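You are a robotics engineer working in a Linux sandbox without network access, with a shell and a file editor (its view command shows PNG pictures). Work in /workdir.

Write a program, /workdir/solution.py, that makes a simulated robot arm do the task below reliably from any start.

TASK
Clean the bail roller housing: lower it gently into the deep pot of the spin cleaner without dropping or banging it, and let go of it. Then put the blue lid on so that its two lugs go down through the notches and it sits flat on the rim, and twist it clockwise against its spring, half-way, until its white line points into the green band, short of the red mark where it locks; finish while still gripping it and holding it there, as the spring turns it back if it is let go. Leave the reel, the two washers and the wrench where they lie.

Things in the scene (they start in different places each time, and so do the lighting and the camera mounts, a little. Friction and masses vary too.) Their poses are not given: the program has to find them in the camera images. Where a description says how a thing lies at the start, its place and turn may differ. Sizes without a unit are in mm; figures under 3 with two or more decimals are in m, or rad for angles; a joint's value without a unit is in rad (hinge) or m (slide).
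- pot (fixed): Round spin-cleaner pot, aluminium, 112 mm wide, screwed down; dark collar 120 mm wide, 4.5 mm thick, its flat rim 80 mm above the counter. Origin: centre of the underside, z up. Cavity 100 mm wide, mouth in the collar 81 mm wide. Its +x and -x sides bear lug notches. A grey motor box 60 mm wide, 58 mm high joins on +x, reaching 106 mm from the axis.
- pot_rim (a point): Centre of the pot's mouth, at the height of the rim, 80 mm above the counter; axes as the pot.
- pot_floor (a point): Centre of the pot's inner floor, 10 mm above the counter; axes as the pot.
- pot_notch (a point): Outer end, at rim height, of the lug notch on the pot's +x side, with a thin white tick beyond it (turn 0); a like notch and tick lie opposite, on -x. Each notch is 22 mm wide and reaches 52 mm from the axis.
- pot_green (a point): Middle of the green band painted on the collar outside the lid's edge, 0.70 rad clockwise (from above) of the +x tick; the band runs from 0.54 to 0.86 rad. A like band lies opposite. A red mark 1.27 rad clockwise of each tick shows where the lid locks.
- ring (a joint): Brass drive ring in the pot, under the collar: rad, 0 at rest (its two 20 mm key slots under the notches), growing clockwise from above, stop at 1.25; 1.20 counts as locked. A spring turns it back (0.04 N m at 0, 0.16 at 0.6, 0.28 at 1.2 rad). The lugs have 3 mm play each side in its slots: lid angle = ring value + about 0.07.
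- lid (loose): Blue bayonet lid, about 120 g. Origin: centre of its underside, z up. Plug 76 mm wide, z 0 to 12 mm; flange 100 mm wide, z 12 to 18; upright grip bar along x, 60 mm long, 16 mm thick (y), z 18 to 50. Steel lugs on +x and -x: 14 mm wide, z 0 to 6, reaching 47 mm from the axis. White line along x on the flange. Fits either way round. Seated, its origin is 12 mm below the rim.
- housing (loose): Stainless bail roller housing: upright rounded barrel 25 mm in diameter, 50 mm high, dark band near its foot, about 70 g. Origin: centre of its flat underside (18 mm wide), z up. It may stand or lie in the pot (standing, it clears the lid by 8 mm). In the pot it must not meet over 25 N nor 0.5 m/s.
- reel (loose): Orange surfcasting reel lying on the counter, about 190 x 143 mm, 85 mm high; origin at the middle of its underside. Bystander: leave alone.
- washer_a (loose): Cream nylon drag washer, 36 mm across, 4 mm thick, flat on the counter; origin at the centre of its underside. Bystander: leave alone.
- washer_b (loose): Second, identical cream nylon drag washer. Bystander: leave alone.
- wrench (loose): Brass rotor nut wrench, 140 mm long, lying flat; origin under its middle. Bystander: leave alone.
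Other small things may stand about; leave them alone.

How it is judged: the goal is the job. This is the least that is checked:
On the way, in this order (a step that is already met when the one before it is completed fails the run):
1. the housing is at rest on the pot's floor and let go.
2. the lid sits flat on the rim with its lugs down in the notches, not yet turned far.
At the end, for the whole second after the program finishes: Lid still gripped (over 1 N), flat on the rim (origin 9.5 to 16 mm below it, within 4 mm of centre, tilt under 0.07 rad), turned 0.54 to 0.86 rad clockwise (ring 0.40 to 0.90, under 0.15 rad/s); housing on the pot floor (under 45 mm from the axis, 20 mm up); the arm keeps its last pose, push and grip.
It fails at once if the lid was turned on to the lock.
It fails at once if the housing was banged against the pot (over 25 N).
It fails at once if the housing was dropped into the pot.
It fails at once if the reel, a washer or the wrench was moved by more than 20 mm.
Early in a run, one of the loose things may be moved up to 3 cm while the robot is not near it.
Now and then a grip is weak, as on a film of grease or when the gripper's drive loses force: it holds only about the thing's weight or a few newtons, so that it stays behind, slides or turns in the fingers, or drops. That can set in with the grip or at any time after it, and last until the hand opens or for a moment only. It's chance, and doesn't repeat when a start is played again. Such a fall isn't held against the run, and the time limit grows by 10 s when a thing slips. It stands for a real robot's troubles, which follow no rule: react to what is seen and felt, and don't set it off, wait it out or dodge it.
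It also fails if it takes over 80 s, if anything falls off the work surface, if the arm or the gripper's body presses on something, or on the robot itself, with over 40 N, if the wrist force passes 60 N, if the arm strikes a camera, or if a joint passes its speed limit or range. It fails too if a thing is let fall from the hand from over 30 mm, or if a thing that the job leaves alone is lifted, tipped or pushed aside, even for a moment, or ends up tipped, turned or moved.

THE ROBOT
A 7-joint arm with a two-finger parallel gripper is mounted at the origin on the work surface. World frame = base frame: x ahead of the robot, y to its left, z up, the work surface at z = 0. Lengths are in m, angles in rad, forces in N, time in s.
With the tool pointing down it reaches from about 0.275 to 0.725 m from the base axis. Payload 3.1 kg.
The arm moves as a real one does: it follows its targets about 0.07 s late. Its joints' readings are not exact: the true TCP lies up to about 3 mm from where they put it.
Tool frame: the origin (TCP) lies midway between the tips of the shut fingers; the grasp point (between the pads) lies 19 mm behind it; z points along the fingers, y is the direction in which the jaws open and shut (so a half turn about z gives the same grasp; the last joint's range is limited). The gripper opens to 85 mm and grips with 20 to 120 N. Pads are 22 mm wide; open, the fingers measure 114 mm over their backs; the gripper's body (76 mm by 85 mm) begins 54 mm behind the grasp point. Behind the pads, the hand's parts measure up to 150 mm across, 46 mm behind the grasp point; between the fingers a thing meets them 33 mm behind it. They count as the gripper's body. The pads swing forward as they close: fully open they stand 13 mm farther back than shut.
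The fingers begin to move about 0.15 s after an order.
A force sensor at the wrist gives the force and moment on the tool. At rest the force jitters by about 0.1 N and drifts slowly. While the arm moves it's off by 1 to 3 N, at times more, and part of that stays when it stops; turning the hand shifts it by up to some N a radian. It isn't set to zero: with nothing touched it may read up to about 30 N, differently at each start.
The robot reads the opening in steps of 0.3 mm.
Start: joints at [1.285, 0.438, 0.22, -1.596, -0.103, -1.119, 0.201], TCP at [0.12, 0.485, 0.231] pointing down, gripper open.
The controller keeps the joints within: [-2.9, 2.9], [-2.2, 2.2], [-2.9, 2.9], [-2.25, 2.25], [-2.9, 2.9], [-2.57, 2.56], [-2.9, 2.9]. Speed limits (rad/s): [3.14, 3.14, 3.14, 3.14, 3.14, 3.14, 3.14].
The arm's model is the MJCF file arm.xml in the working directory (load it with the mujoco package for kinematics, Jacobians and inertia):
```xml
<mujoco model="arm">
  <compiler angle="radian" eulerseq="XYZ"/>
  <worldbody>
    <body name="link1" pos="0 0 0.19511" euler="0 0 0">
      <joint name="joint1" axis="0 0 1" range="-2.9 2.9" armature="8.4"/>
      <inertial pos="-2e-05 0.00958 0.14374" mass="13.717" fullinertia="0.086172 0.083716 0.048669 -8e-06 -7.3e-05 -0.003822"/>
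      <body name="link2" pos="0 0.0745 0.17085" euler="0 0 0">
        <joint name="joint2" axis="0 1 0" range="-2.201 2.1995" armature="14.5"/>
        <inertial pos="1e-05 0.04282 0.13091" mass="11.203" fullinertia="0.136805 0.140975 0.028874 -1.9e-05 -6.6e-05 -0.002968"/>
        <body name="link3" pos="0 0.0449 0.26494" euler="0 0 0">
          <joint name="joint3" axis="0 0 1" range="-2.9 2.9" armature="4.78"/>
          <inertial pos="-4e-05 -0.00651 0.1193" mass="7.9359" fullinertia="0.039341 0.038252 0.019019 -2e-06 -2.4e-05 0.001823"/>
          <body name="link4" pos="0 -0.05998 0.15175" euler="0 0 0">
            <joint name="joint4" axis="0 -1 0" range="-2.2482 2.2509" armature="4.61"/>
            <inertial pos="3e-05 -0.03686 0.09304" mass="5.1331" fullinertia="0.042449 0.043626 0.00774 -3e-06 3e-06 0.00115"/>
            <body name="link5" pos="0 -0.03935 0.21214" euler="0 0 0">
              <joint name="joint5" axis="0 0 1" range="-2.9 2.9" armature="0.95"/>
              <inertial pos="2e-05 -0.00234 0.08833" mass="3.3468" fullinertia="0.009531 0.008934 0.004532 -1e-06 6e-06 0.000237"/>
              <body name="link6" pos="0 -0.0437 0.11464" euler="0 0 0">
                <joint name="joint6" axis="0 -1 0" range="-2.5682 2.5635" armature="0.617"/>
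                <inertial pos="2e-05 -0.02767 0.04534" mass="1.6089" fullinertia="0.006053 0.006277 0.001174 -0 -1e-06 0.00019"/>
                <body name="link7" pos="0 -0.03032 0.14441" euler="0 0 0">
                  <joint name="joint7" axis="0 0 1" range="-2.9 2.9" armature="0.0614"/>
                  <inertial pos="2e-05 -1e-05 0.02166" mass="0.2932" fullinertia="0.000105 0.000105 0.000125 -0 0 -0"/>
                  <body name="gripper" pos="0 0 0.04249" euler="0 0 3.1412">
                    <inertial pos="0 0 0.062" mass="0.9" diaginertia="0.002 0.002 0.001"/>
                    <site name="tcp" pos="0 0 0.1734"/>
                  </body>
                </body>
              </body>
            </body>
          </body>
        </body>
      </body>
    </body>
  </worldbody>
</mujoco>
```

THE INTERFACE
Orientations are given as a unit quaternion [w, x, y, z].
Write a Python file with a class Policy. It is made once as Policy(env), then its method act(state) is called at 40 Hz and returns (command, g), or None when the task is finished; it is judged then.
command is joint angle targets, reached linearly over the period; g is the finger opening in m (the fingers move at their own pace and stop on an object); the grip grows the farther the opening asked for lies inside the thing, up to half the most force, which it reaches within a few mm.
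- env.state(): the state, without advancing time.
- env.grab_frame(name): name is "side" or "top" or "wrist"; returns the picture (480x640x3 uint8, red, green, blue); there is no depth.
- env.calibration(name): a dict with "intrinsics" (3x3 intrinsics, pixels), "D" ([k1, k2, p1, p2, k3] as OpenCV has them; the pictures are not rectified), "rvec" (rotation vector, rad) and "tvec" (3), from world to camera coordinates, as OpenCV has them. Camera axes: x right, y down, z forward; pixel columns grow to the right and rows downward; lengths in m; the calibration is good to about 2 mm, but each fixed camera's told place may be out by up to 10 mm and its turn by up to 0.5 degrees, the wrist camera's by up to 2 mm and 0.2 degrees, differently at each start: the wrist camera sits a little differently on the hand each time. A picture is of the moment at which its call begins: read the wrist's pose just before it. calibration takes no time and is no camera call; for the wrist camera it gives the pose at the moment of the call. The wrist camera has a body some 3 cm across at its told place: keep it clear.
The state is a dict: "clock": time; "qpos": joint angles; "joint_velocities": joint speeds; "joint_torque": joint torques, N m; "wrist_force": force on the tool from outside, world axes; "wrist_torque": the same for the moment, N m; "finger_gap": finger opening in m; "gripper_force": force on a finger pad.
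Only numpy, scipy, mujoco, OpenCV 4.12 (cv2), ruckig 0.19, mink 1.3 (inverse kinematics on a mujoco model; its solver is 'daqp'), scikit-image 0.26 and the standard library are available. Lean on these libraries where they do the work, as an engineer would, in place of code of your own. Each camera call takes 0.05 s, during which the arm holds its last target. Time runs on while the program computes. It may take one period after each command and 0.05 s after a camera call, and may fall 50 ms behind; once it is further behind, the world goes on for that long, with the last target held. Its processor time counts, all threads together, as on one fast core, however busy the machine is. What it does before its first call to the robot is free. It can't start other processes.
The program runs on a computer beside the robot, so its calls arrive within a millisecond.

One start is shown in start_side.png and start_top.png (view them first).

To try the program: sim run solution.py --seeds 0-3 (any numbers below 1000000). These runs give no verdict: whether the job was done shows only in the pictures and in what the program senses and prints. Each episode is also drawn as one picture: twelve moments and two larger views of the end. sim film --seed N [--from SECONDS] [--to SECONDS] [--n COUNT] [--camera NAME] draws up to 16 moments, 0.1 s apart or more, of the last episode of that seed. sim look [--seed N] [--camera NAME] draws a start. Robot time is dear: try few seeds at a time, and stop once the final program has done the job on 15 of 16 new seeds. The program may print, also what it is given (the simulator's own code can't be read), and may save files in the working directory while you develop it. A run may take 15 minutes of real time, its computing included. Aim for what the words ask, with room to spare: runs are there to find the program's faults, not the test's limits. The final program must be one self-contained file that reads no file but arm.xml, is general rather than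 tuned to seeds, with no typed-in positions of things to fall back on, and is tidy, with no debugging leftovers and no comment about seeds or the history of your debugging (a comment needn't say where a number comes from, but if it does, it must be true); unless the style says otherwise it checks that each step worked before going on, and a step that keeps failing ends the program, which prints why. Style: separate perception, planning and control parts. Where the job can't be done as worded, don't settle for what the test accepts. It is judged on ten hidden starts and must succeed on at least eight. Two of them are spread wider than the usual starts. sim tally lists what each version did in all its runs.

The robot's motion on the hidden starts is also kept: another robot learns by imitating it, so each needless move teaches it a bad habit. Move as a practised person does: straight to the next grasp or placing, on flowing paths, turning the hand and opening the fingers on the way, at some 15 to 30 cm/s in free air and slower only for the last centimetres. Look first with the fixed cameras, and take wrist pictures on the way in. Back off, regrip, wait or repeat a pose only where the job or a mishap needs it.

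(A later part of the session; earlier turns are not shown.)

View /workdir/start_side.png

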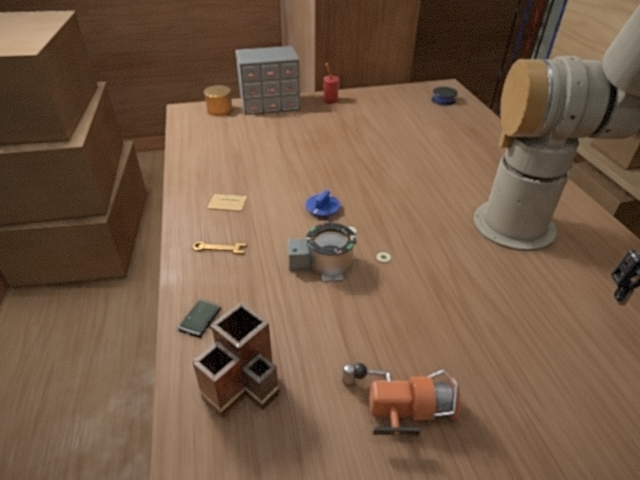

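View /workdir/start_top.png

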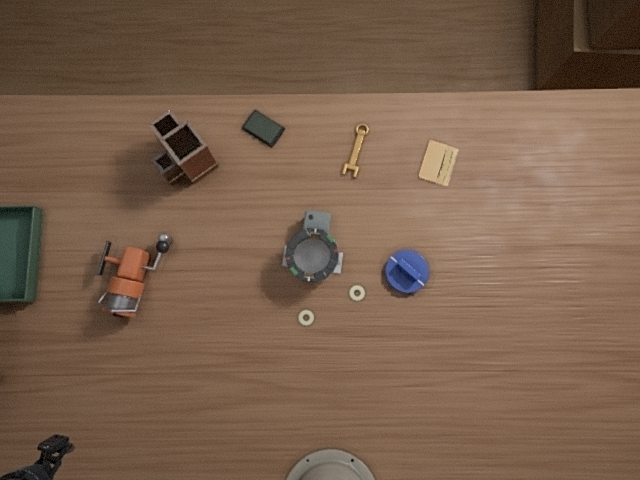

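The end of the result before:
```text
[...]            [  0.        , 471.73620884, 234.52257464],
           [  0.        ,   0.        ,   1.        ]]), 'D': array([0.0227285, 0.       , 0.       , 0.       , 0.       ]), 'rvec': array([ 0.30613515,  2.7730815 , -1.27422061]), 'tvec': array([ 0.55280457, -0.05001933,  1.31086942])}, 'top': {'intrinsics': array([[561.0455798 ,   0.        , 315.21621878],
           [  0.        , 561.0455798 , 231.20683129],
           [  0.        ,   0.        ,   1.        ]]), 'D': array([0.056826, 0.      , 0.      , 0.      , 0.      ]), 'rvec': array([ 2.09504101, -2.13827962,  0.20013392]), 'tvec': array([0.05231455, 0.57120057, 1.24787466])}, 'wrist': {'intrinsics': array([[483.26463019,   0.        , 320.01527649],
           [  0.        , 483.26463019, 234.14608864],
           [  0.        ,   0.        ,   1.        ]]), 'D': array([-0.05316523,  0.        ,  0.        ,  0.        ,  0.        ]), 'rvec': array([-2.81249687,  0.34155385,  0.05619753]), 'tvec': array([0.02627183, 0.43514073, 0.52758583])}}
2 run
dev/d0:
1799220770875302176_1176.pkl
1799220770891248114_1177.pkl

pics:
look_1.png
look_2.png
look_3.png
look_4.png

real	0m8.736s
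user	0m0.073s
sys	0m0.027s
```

```bash
cd /workdir; rm dev/d0/*; cat > dev/dump.py <<'E'
import numpy as np, pickle, time, os
class Policy:
    def __init__(s, env):
        s.env=env
    def act(s, st):
        e=s.env
        d={'state':st}
        for n in ('side','top','wrist'):
            c=e.calibration(n); d[n]=(e.grab_frame(n),c)
        f='/workdir/dev/d0/%d_%d.pkl'%(time.time_ns(),os.getpid())
        pickle.dump(d,open(f,'wb'))
        print('FILE',f)
        return None
E
cat > dev/ren.py <<'E'
import sys,re,os
seed=None
for l in sys.stdin:
    m=re.match(r'seed (\d+)',l)
    if m: seed=int(m.group(1))
    m=re.search(r'FILE (\S+)',l)
    if m: os.rename(m.group(1),os.path.dirname(m.group(1))+'/s%d.pkl'%seed)
    else: print(l,end='')
E
sim run dev/dump.py --seeds 0-23 | python dev/ren.py | tail -3; ls dev/d0
cat > dev/m.py <<'E'
import pickle,cv2,numpy as np
for cam in('top','side','wrist'):
  for b in range(2):
    ims=[pickle.load(open(f'dev/d0/s{s}.pkl','rb'))[cam][0][:,:,::-1] for s in range(b*12,b*12+12)]
    cv2.imwrite(f'dev/{cam}{b}.png',np.vstack([np.hstack(ims[i*3:i*3+3]) for i in range(4)]))
E
python dev/m.py
```

View /workdir/dev/top0.png

View /workdir/dev/top1.png

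View /workdir/dev/side0.png

View /workdir/dev/wrist0.png

```text
  peaks (forces smoothed over 0.04 s; joint_speed as a share of its limit): {'wrist_N': 0.3, 'joint_speed': 0.0}
  printed:
24 run
s0.pkl
s1.pkl
s10.pkl
s11.pkl
s12.pkl
s13.pkl
s14.pkl
s15.pkl
s16.pkl
s17.pkl
s18.pkl
s19.pkl
s2.pkl
s20.pkl
s21.pkl
s22.pkl
s23.pkl
s3.pkl
s4.pkl
s5.pkl
s6.pkl
s7.pkl
s8.pkl
s9.pkl
```

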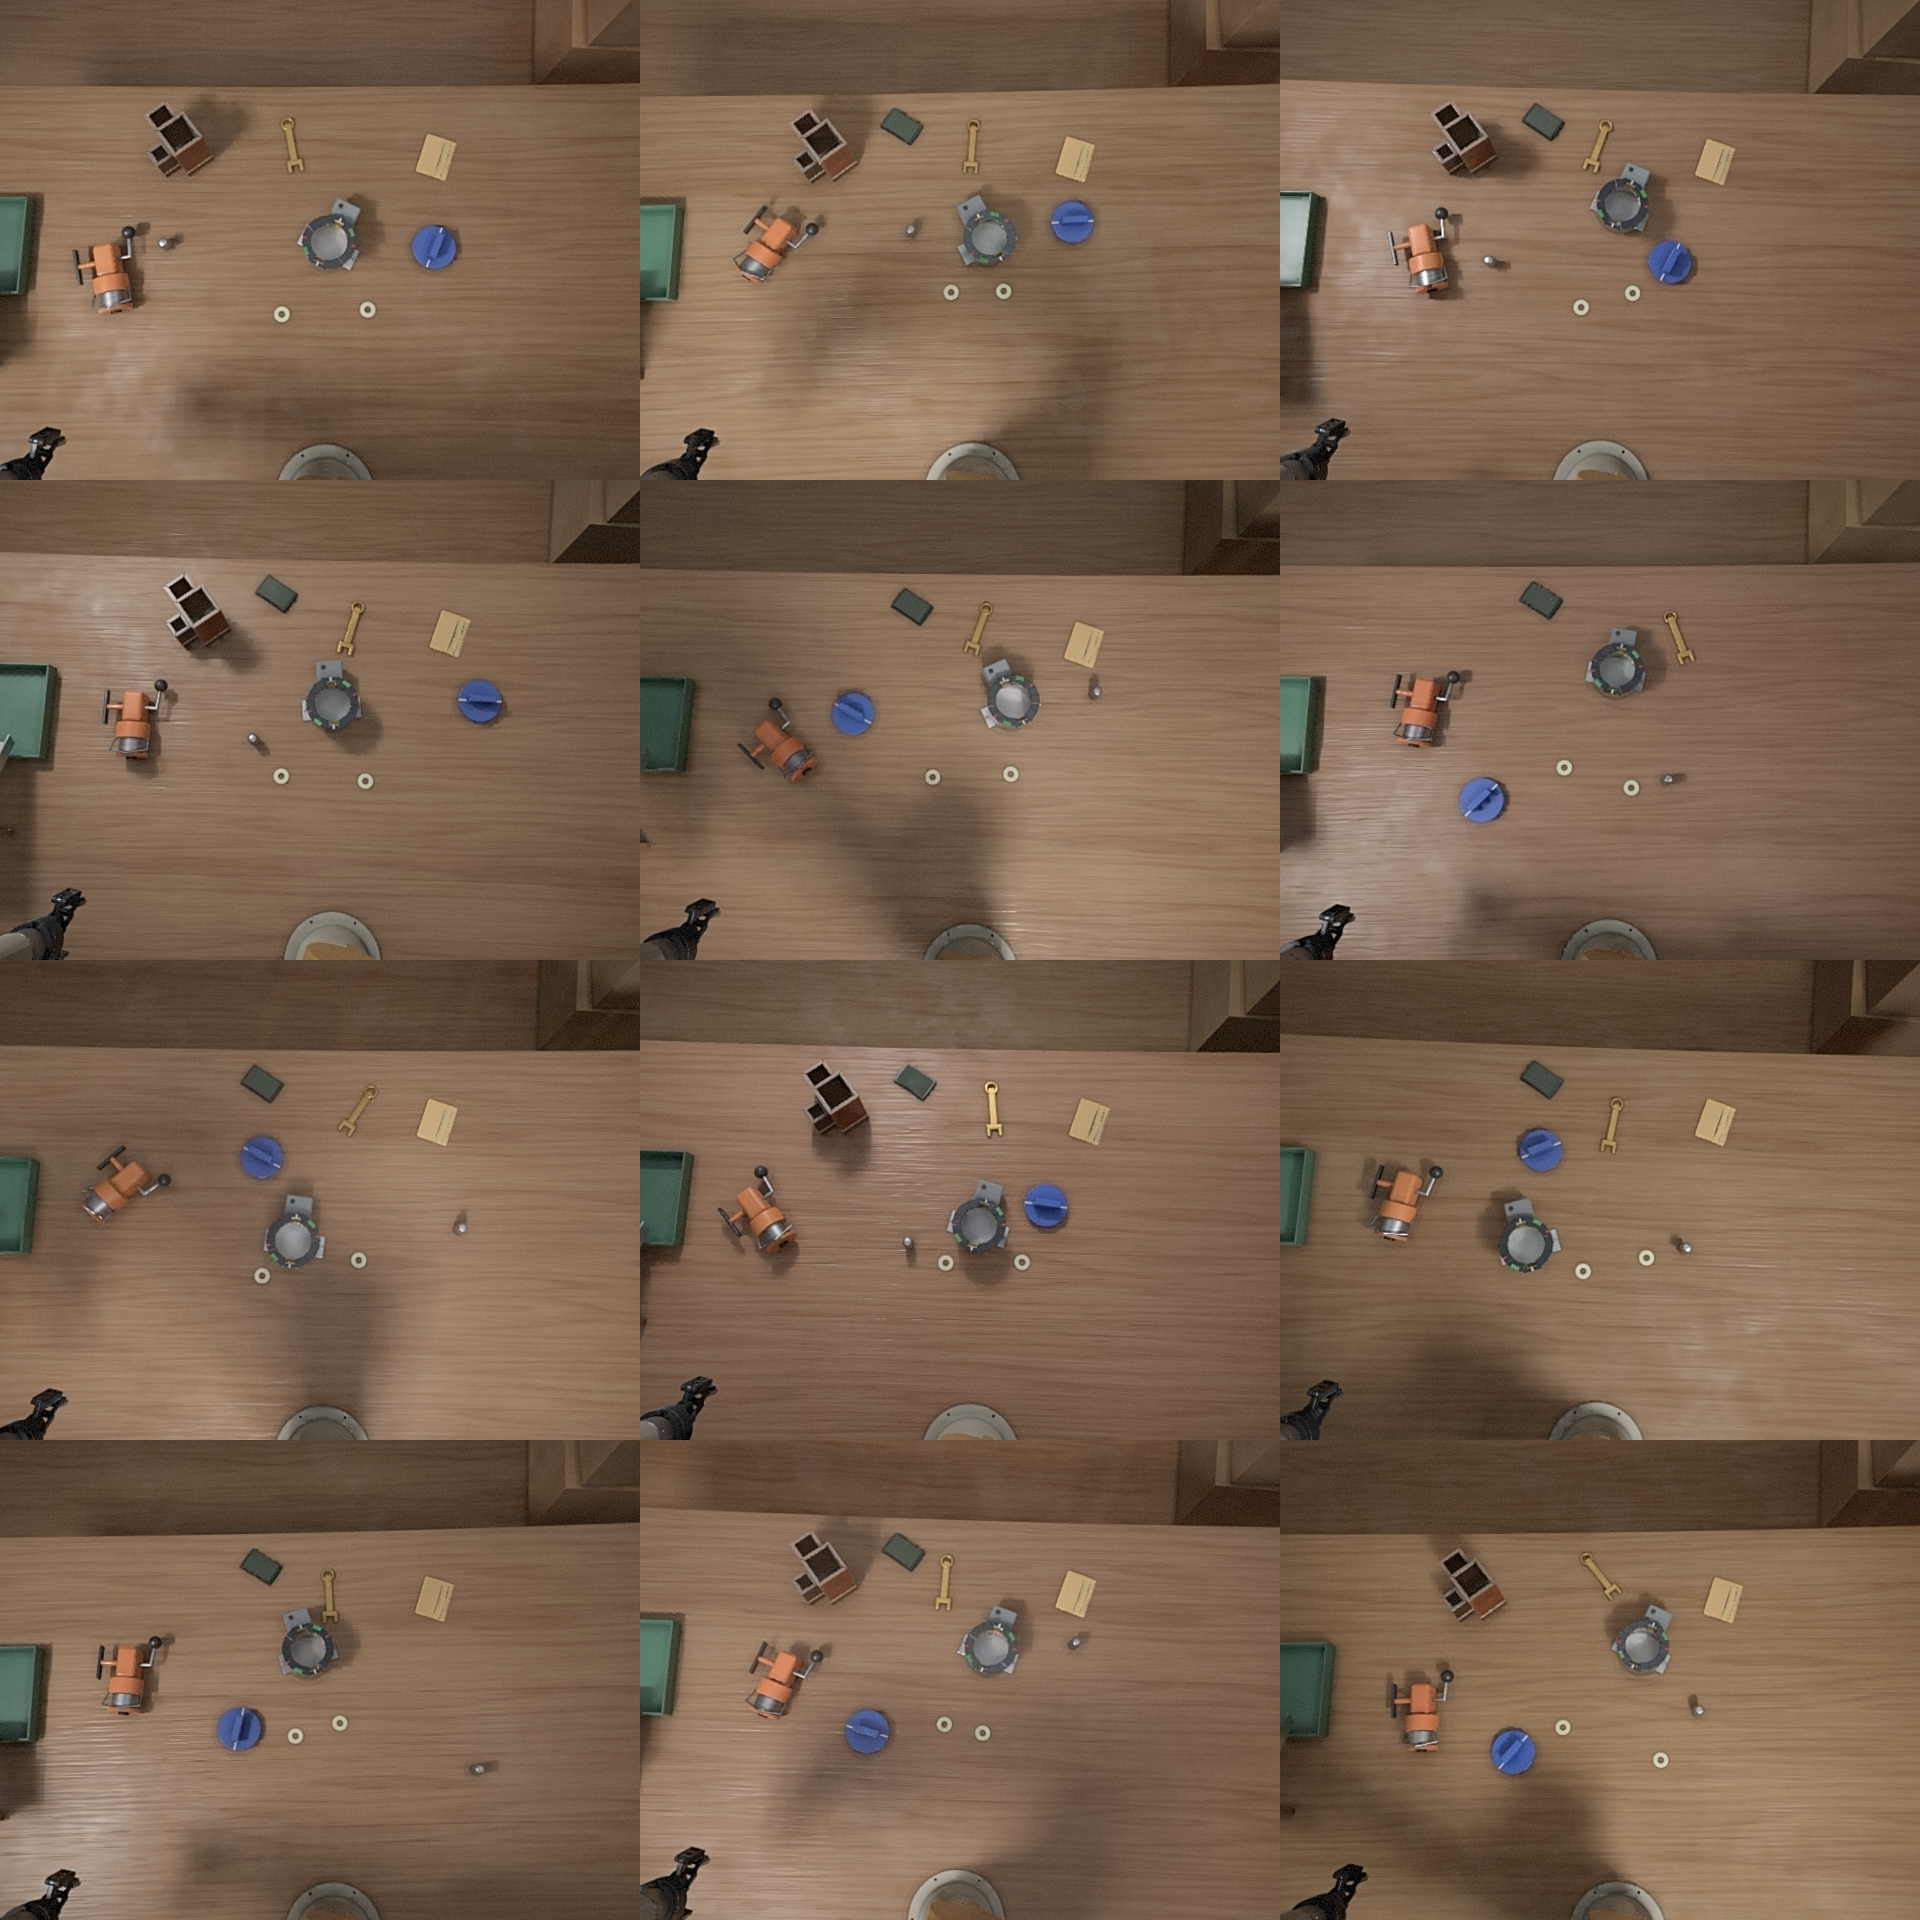

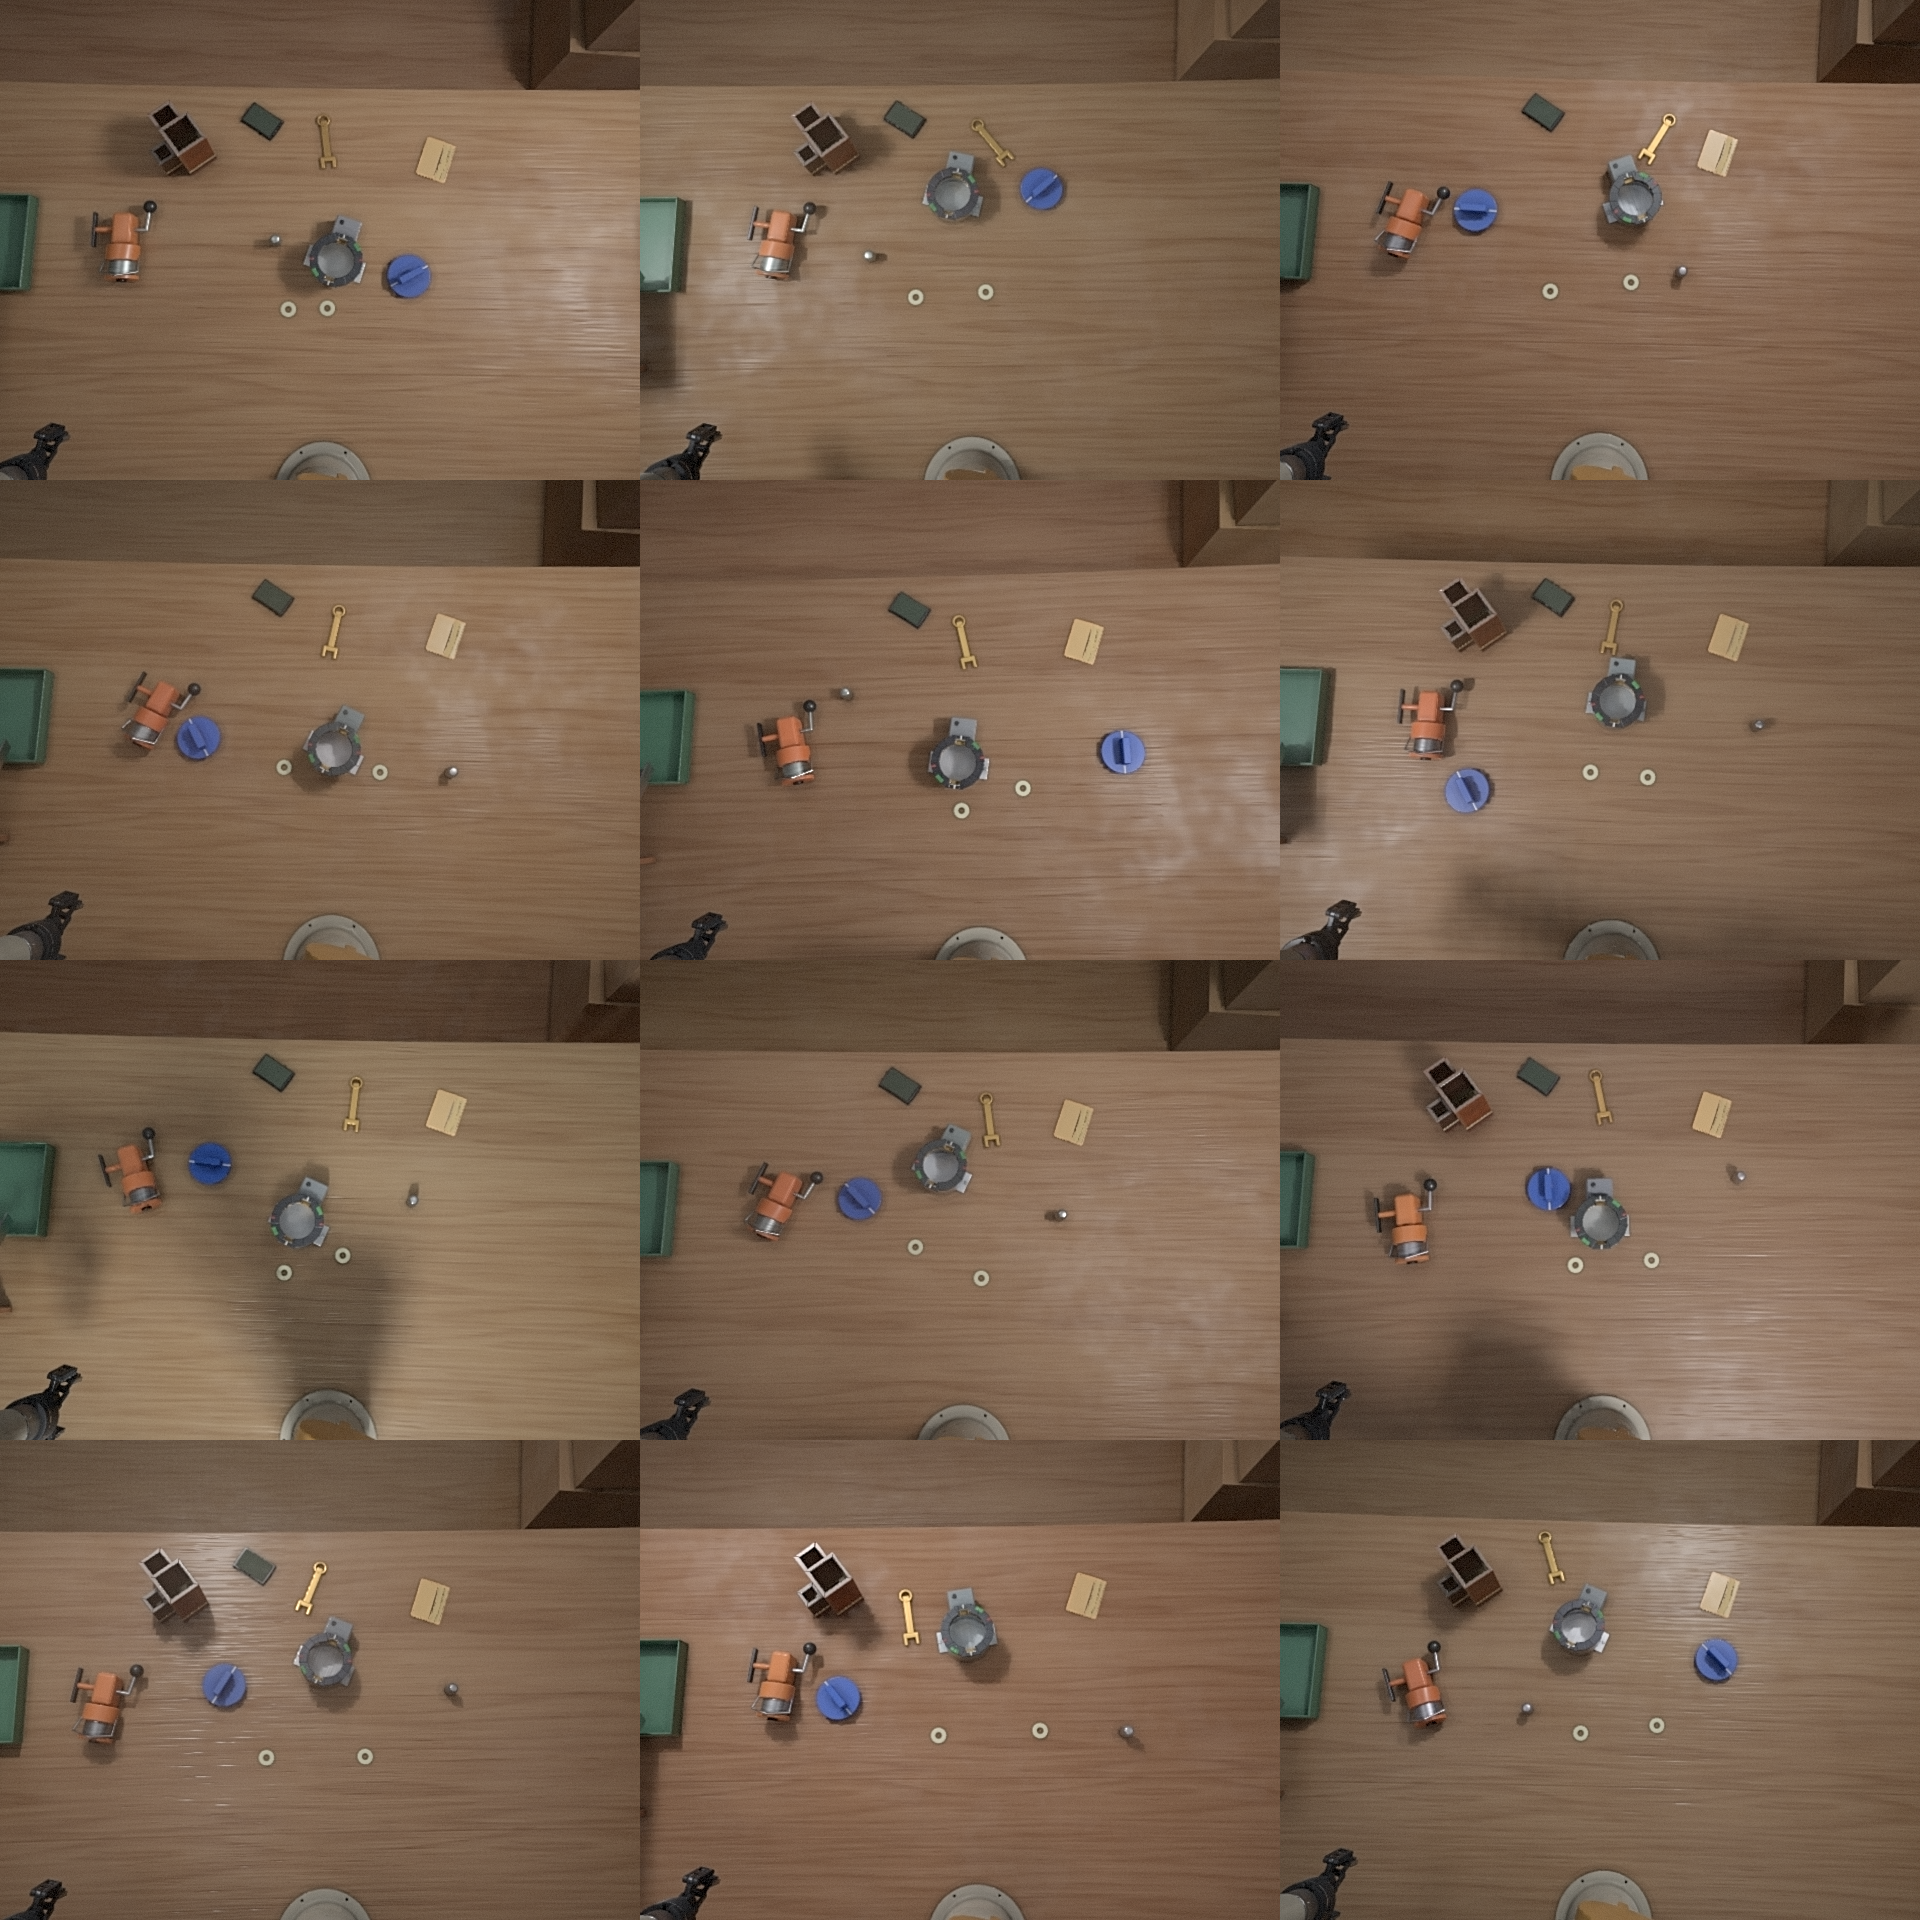

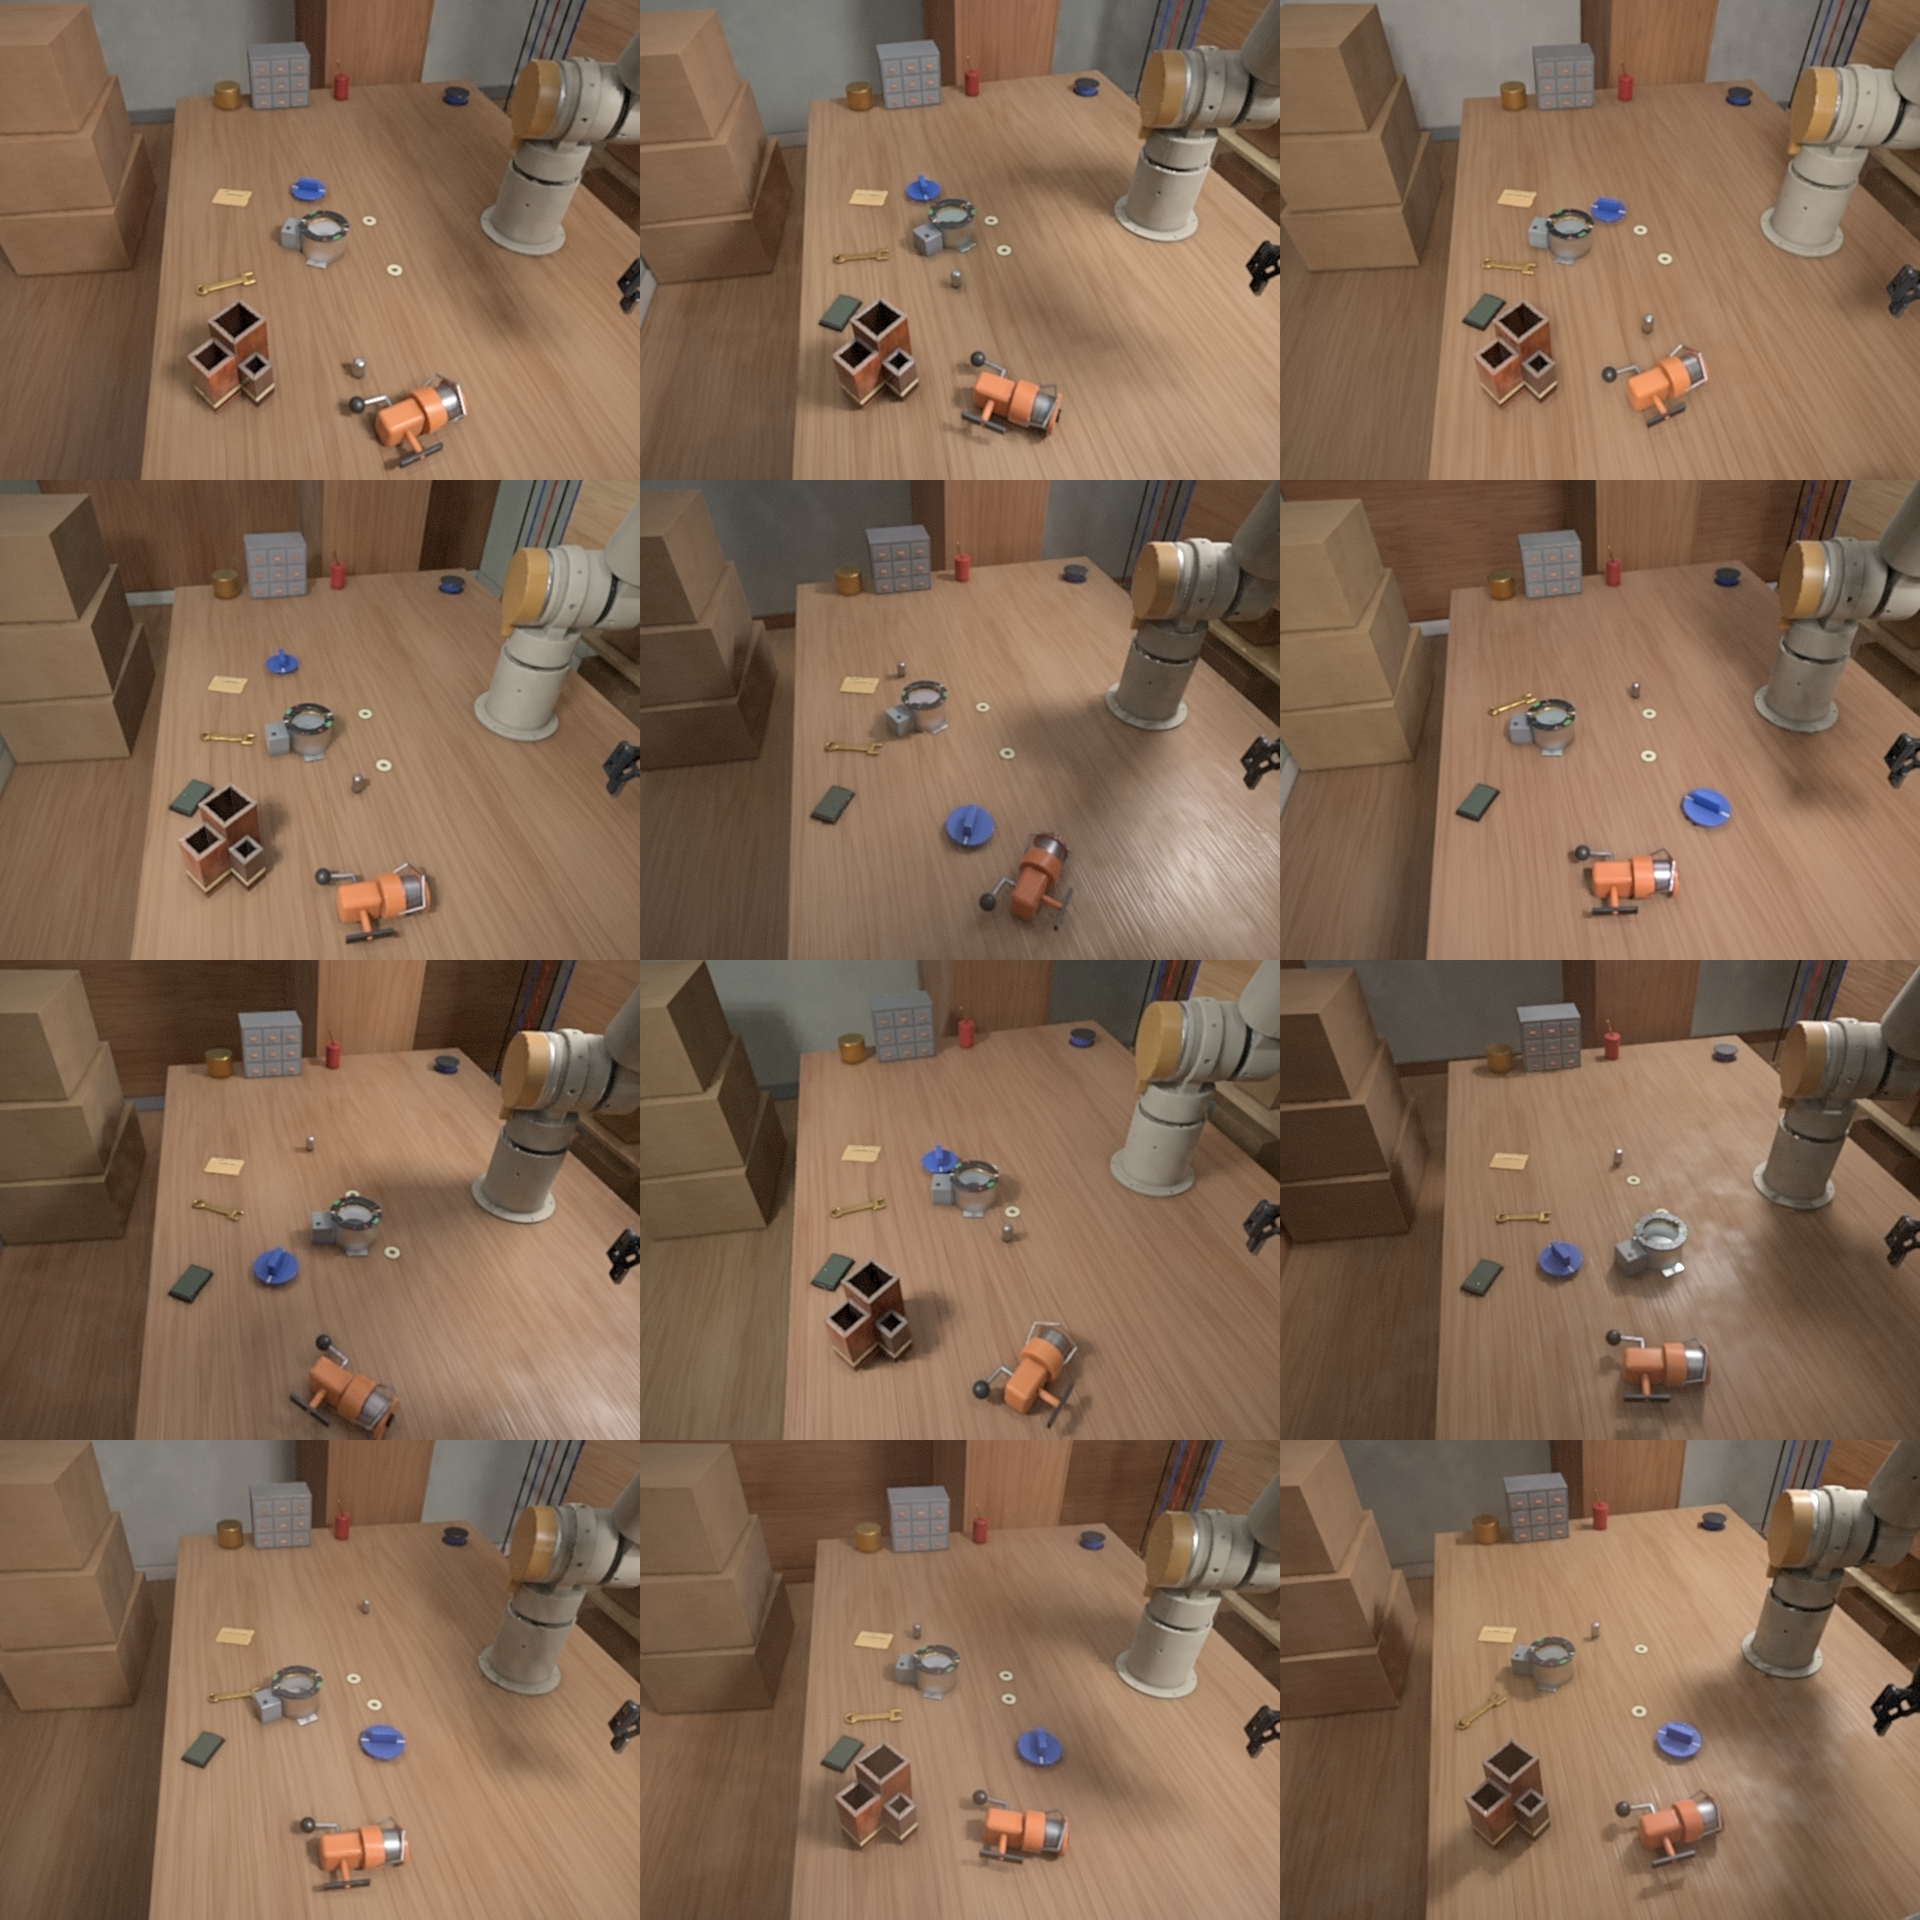

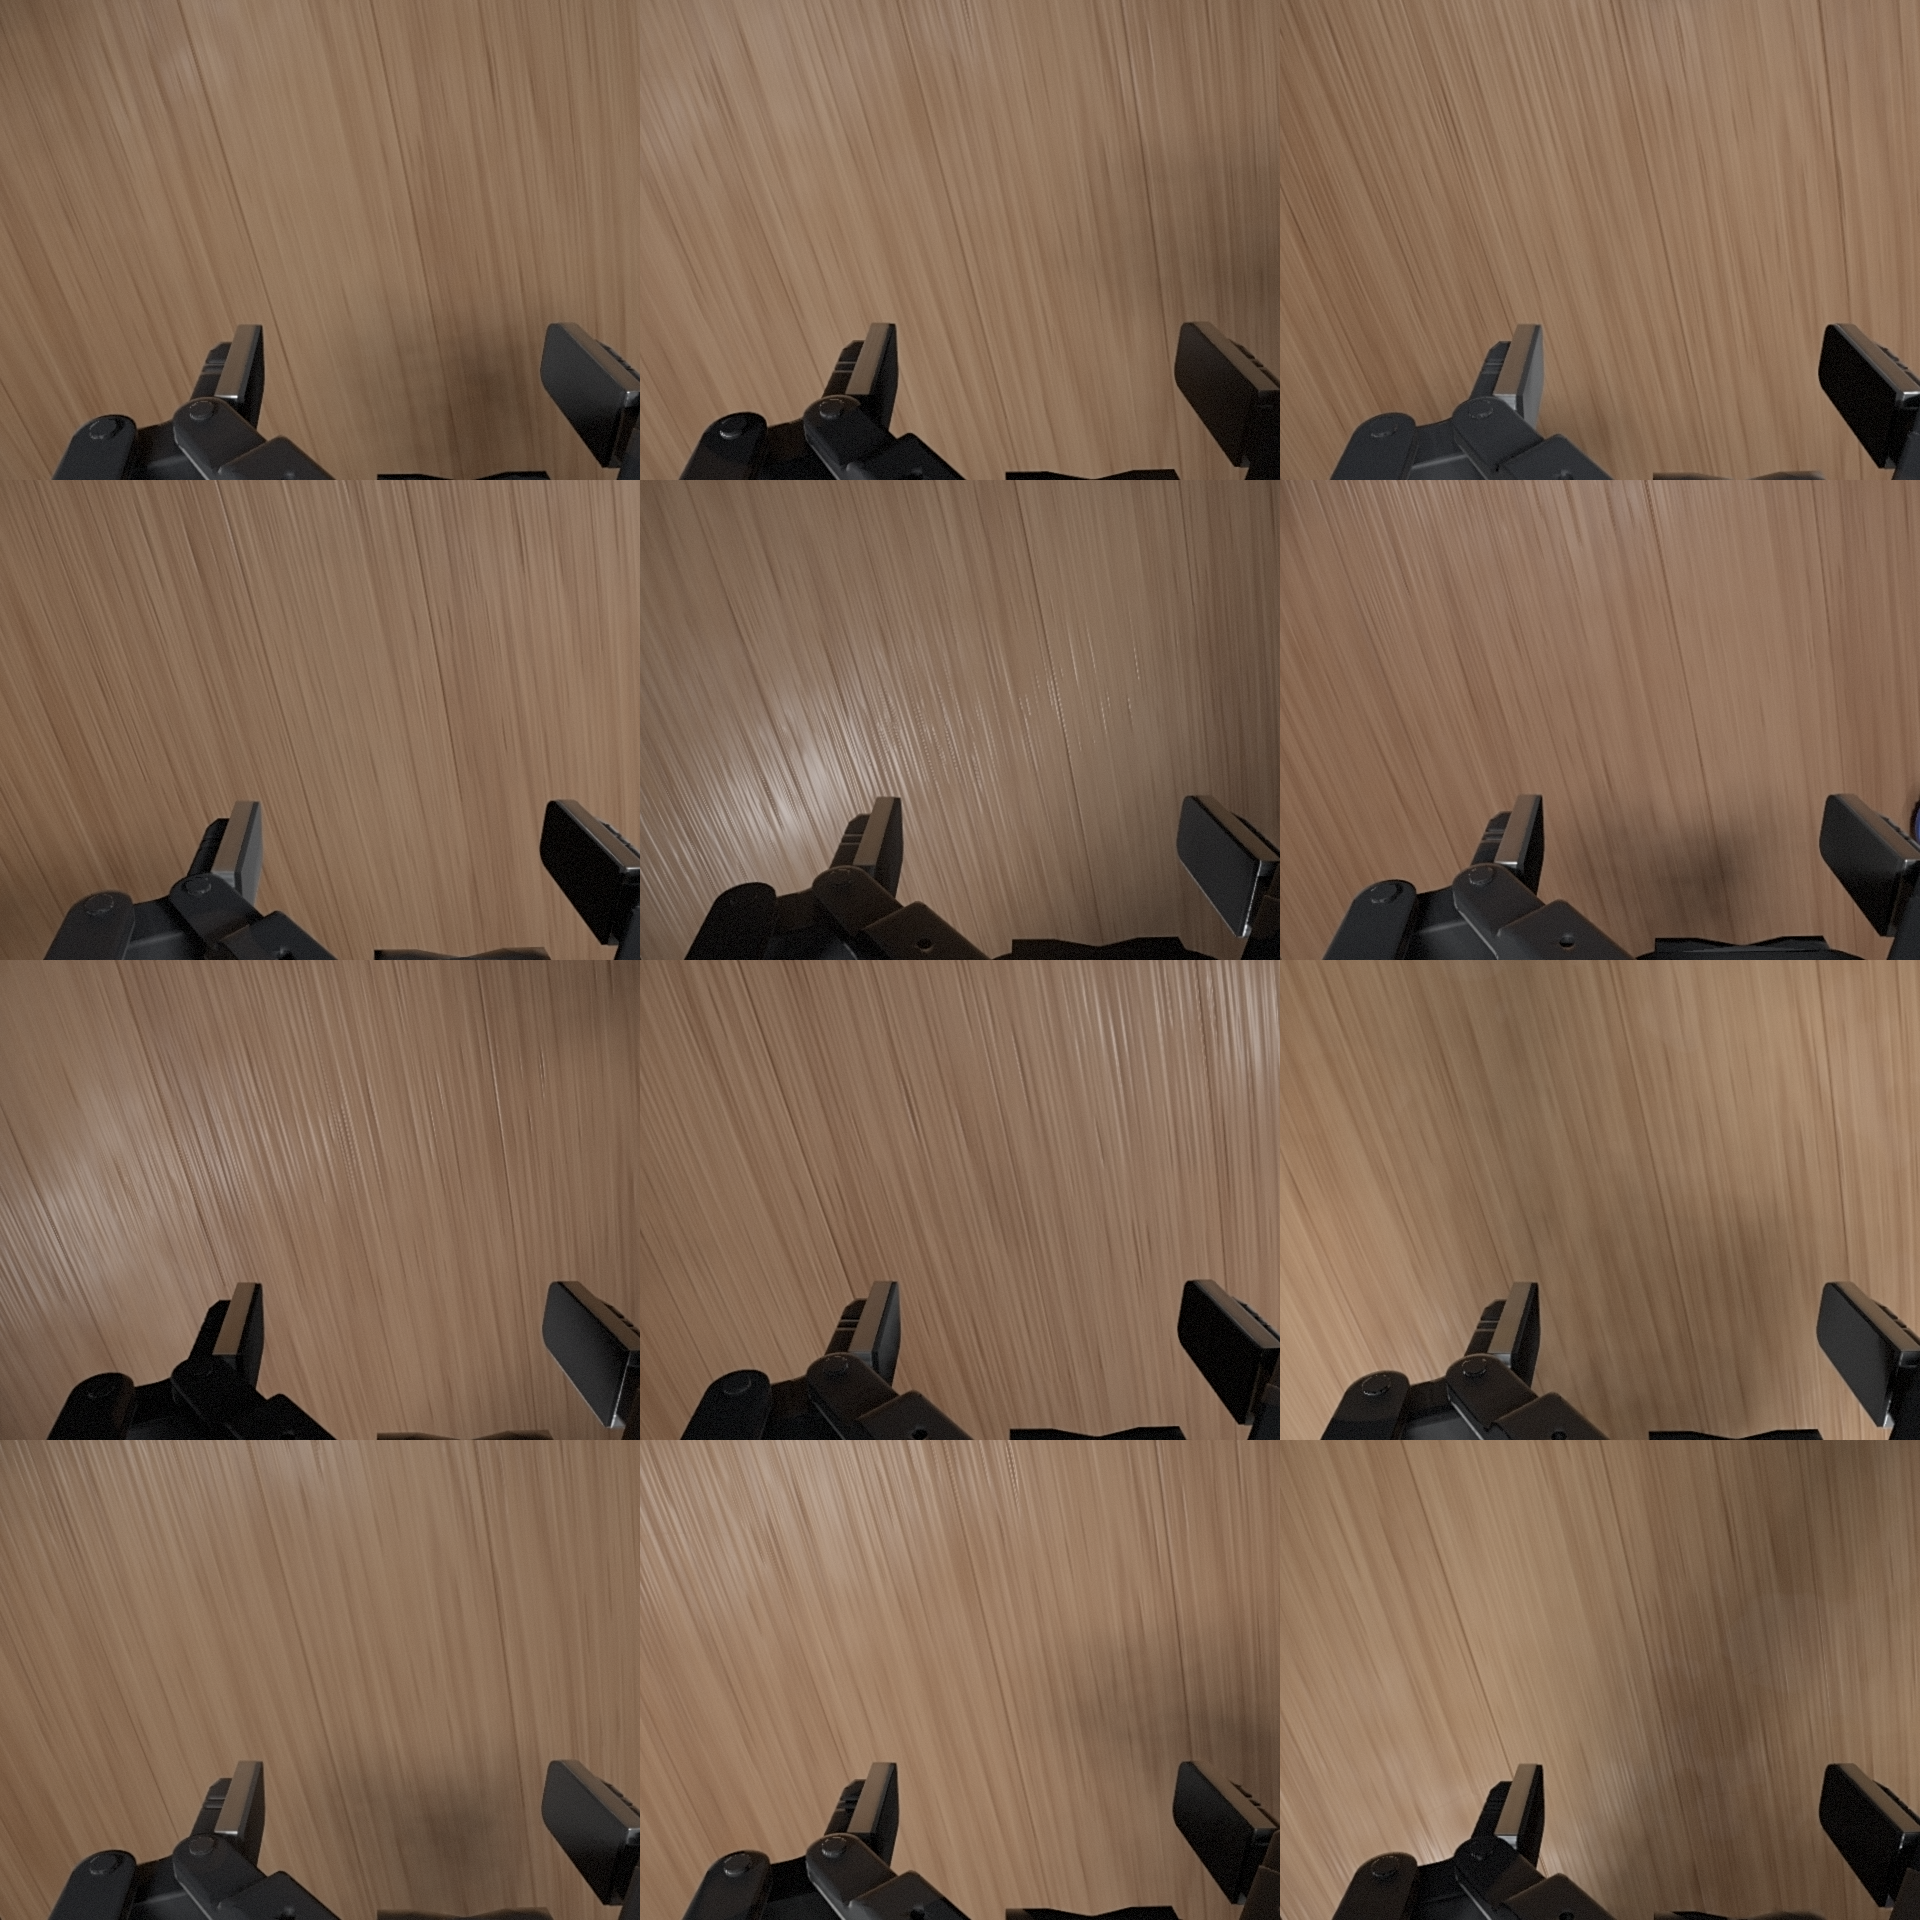

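```bash
cd /workdir; cat > dev/g.py <<'E'
import pickle,cv2,numpy as np,mujoco
np.set_printoptions(precision=4,suppress=True)
m=mujoco.MjModel.from_xml_path('arm.xml');d=mujoco.MjData(m)
for s in range(4):
    D=pickle.load(open(f'dev/d0/s{s}.pkl','rb'))
    d.qpos[:]=D['state']['qpos'];mujoco.mj_forward(m,d)
    p=d.site_xpos[0];R=d.site_xmat[0].reshape(3,3)
    if s==0:print(p,R, d.xpos)
    for n in('wrist','top','side'):
        c=D[n][1];Rc=cv2.Rodrigues(c['rvec'])[0];C=-Rc.T@c['tvec']
        if n=='wrist':print(n,R.T@(C-p),'\n',R.T@Rc.T)
        else: print(n,C,Rc[2])
ims=[]
for s in range(12):
    D=pickle.load(open(f'dev/d0/s{s}.pkl','rb'))
E
python dev/g.py; python -c "
import cv2
a=cv2.imread('start_top.png')[190:340,90:450];b=cv2.imread('start_side.png')[180:450,250:480]
cv2.imwrite('dev/a.png',cv2.resize(a,None,fx=4,fy=4,interpolation=cv2.INTER_CUBIC))"
```

View /workdir/dev/a.png

```text
[0.1186 0.4845 0.2275] [[ 0.2391  0.971  -0.0035]
 [ 0.971  -0.2391 -0.0071]
 [-0.0078 -0.0017 -1.    ]] [[ 0.      0.      0.    ]
 [ 0.      0.      0.1951]
 [-0.0715  0.021   0.366 ]
 [-0.0824  0.1431  0.6051]
 [-0.0046  0.2007  0.7364]
 [ 0.0419  0.3874  0.6387]
 [ 0.0896  0.4883  0.5878]
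 [ 0.1193  0.4861  0.4433]
 [ 0.1192  0.4858  0.4009]]
wrist [ 0.0756 -0.0248 -0.1426] 
 [[-0.0005 -0.9546 -0.298 ]
 [ 1.     -0.0005 -0.0004]
 [ 0.0002 -0.298   0.9546]]
top [0.3429 0.0236 1.3171] [ 0.1855 -0.0029 -0.9826]
side [0.7448 0.8748 0.8112] [-0.1479 -0.7469 -0.6483]
wrist [ 0.0756 -0.0248 -0.1426] 
 [[-0.0006 -0.9546 -0.298 ]
 [ 1.     -0.0005 -0.0004]
 [ 0.0002 -0.298   0.9546]]
top [0.3204 0.0357 1.335 ] [ 0.1931  0.0038 -0.9812]
side [0.7445 0.8887 0.8261] [-0.1501 -0.7428 -0.6525]
wrist [ 0.0756 -0.0248 -0.1426] 
 [[-0.0006 -0.9546 -0.298 ]
 [ 1.     -0.0005 -0.0004]
 [ 0.0002 -0.298   0.9546]]
top [0.3353 0.0508 1.3448] [ 0.191  -0.0213 -0.9814]
side [0.7418 0.8951 0.8485] [-0.1234 -0.7409 -0.6602]
wrist [ 0.0756 -0.0248 -0.1426] 
 [[-0.0005 -0.9546 -0.298 ]
 [ 1.     -0.0005 -0.0004]
 [ 0.0002 -0.298   0.9546]]
top [0.3479 0.0342 1.3449] [ 0.1619  0.0067 -0.9868]
side [0.7242 0.9025 0.8138] [-0.1414 -0.768  -0.6246]
```

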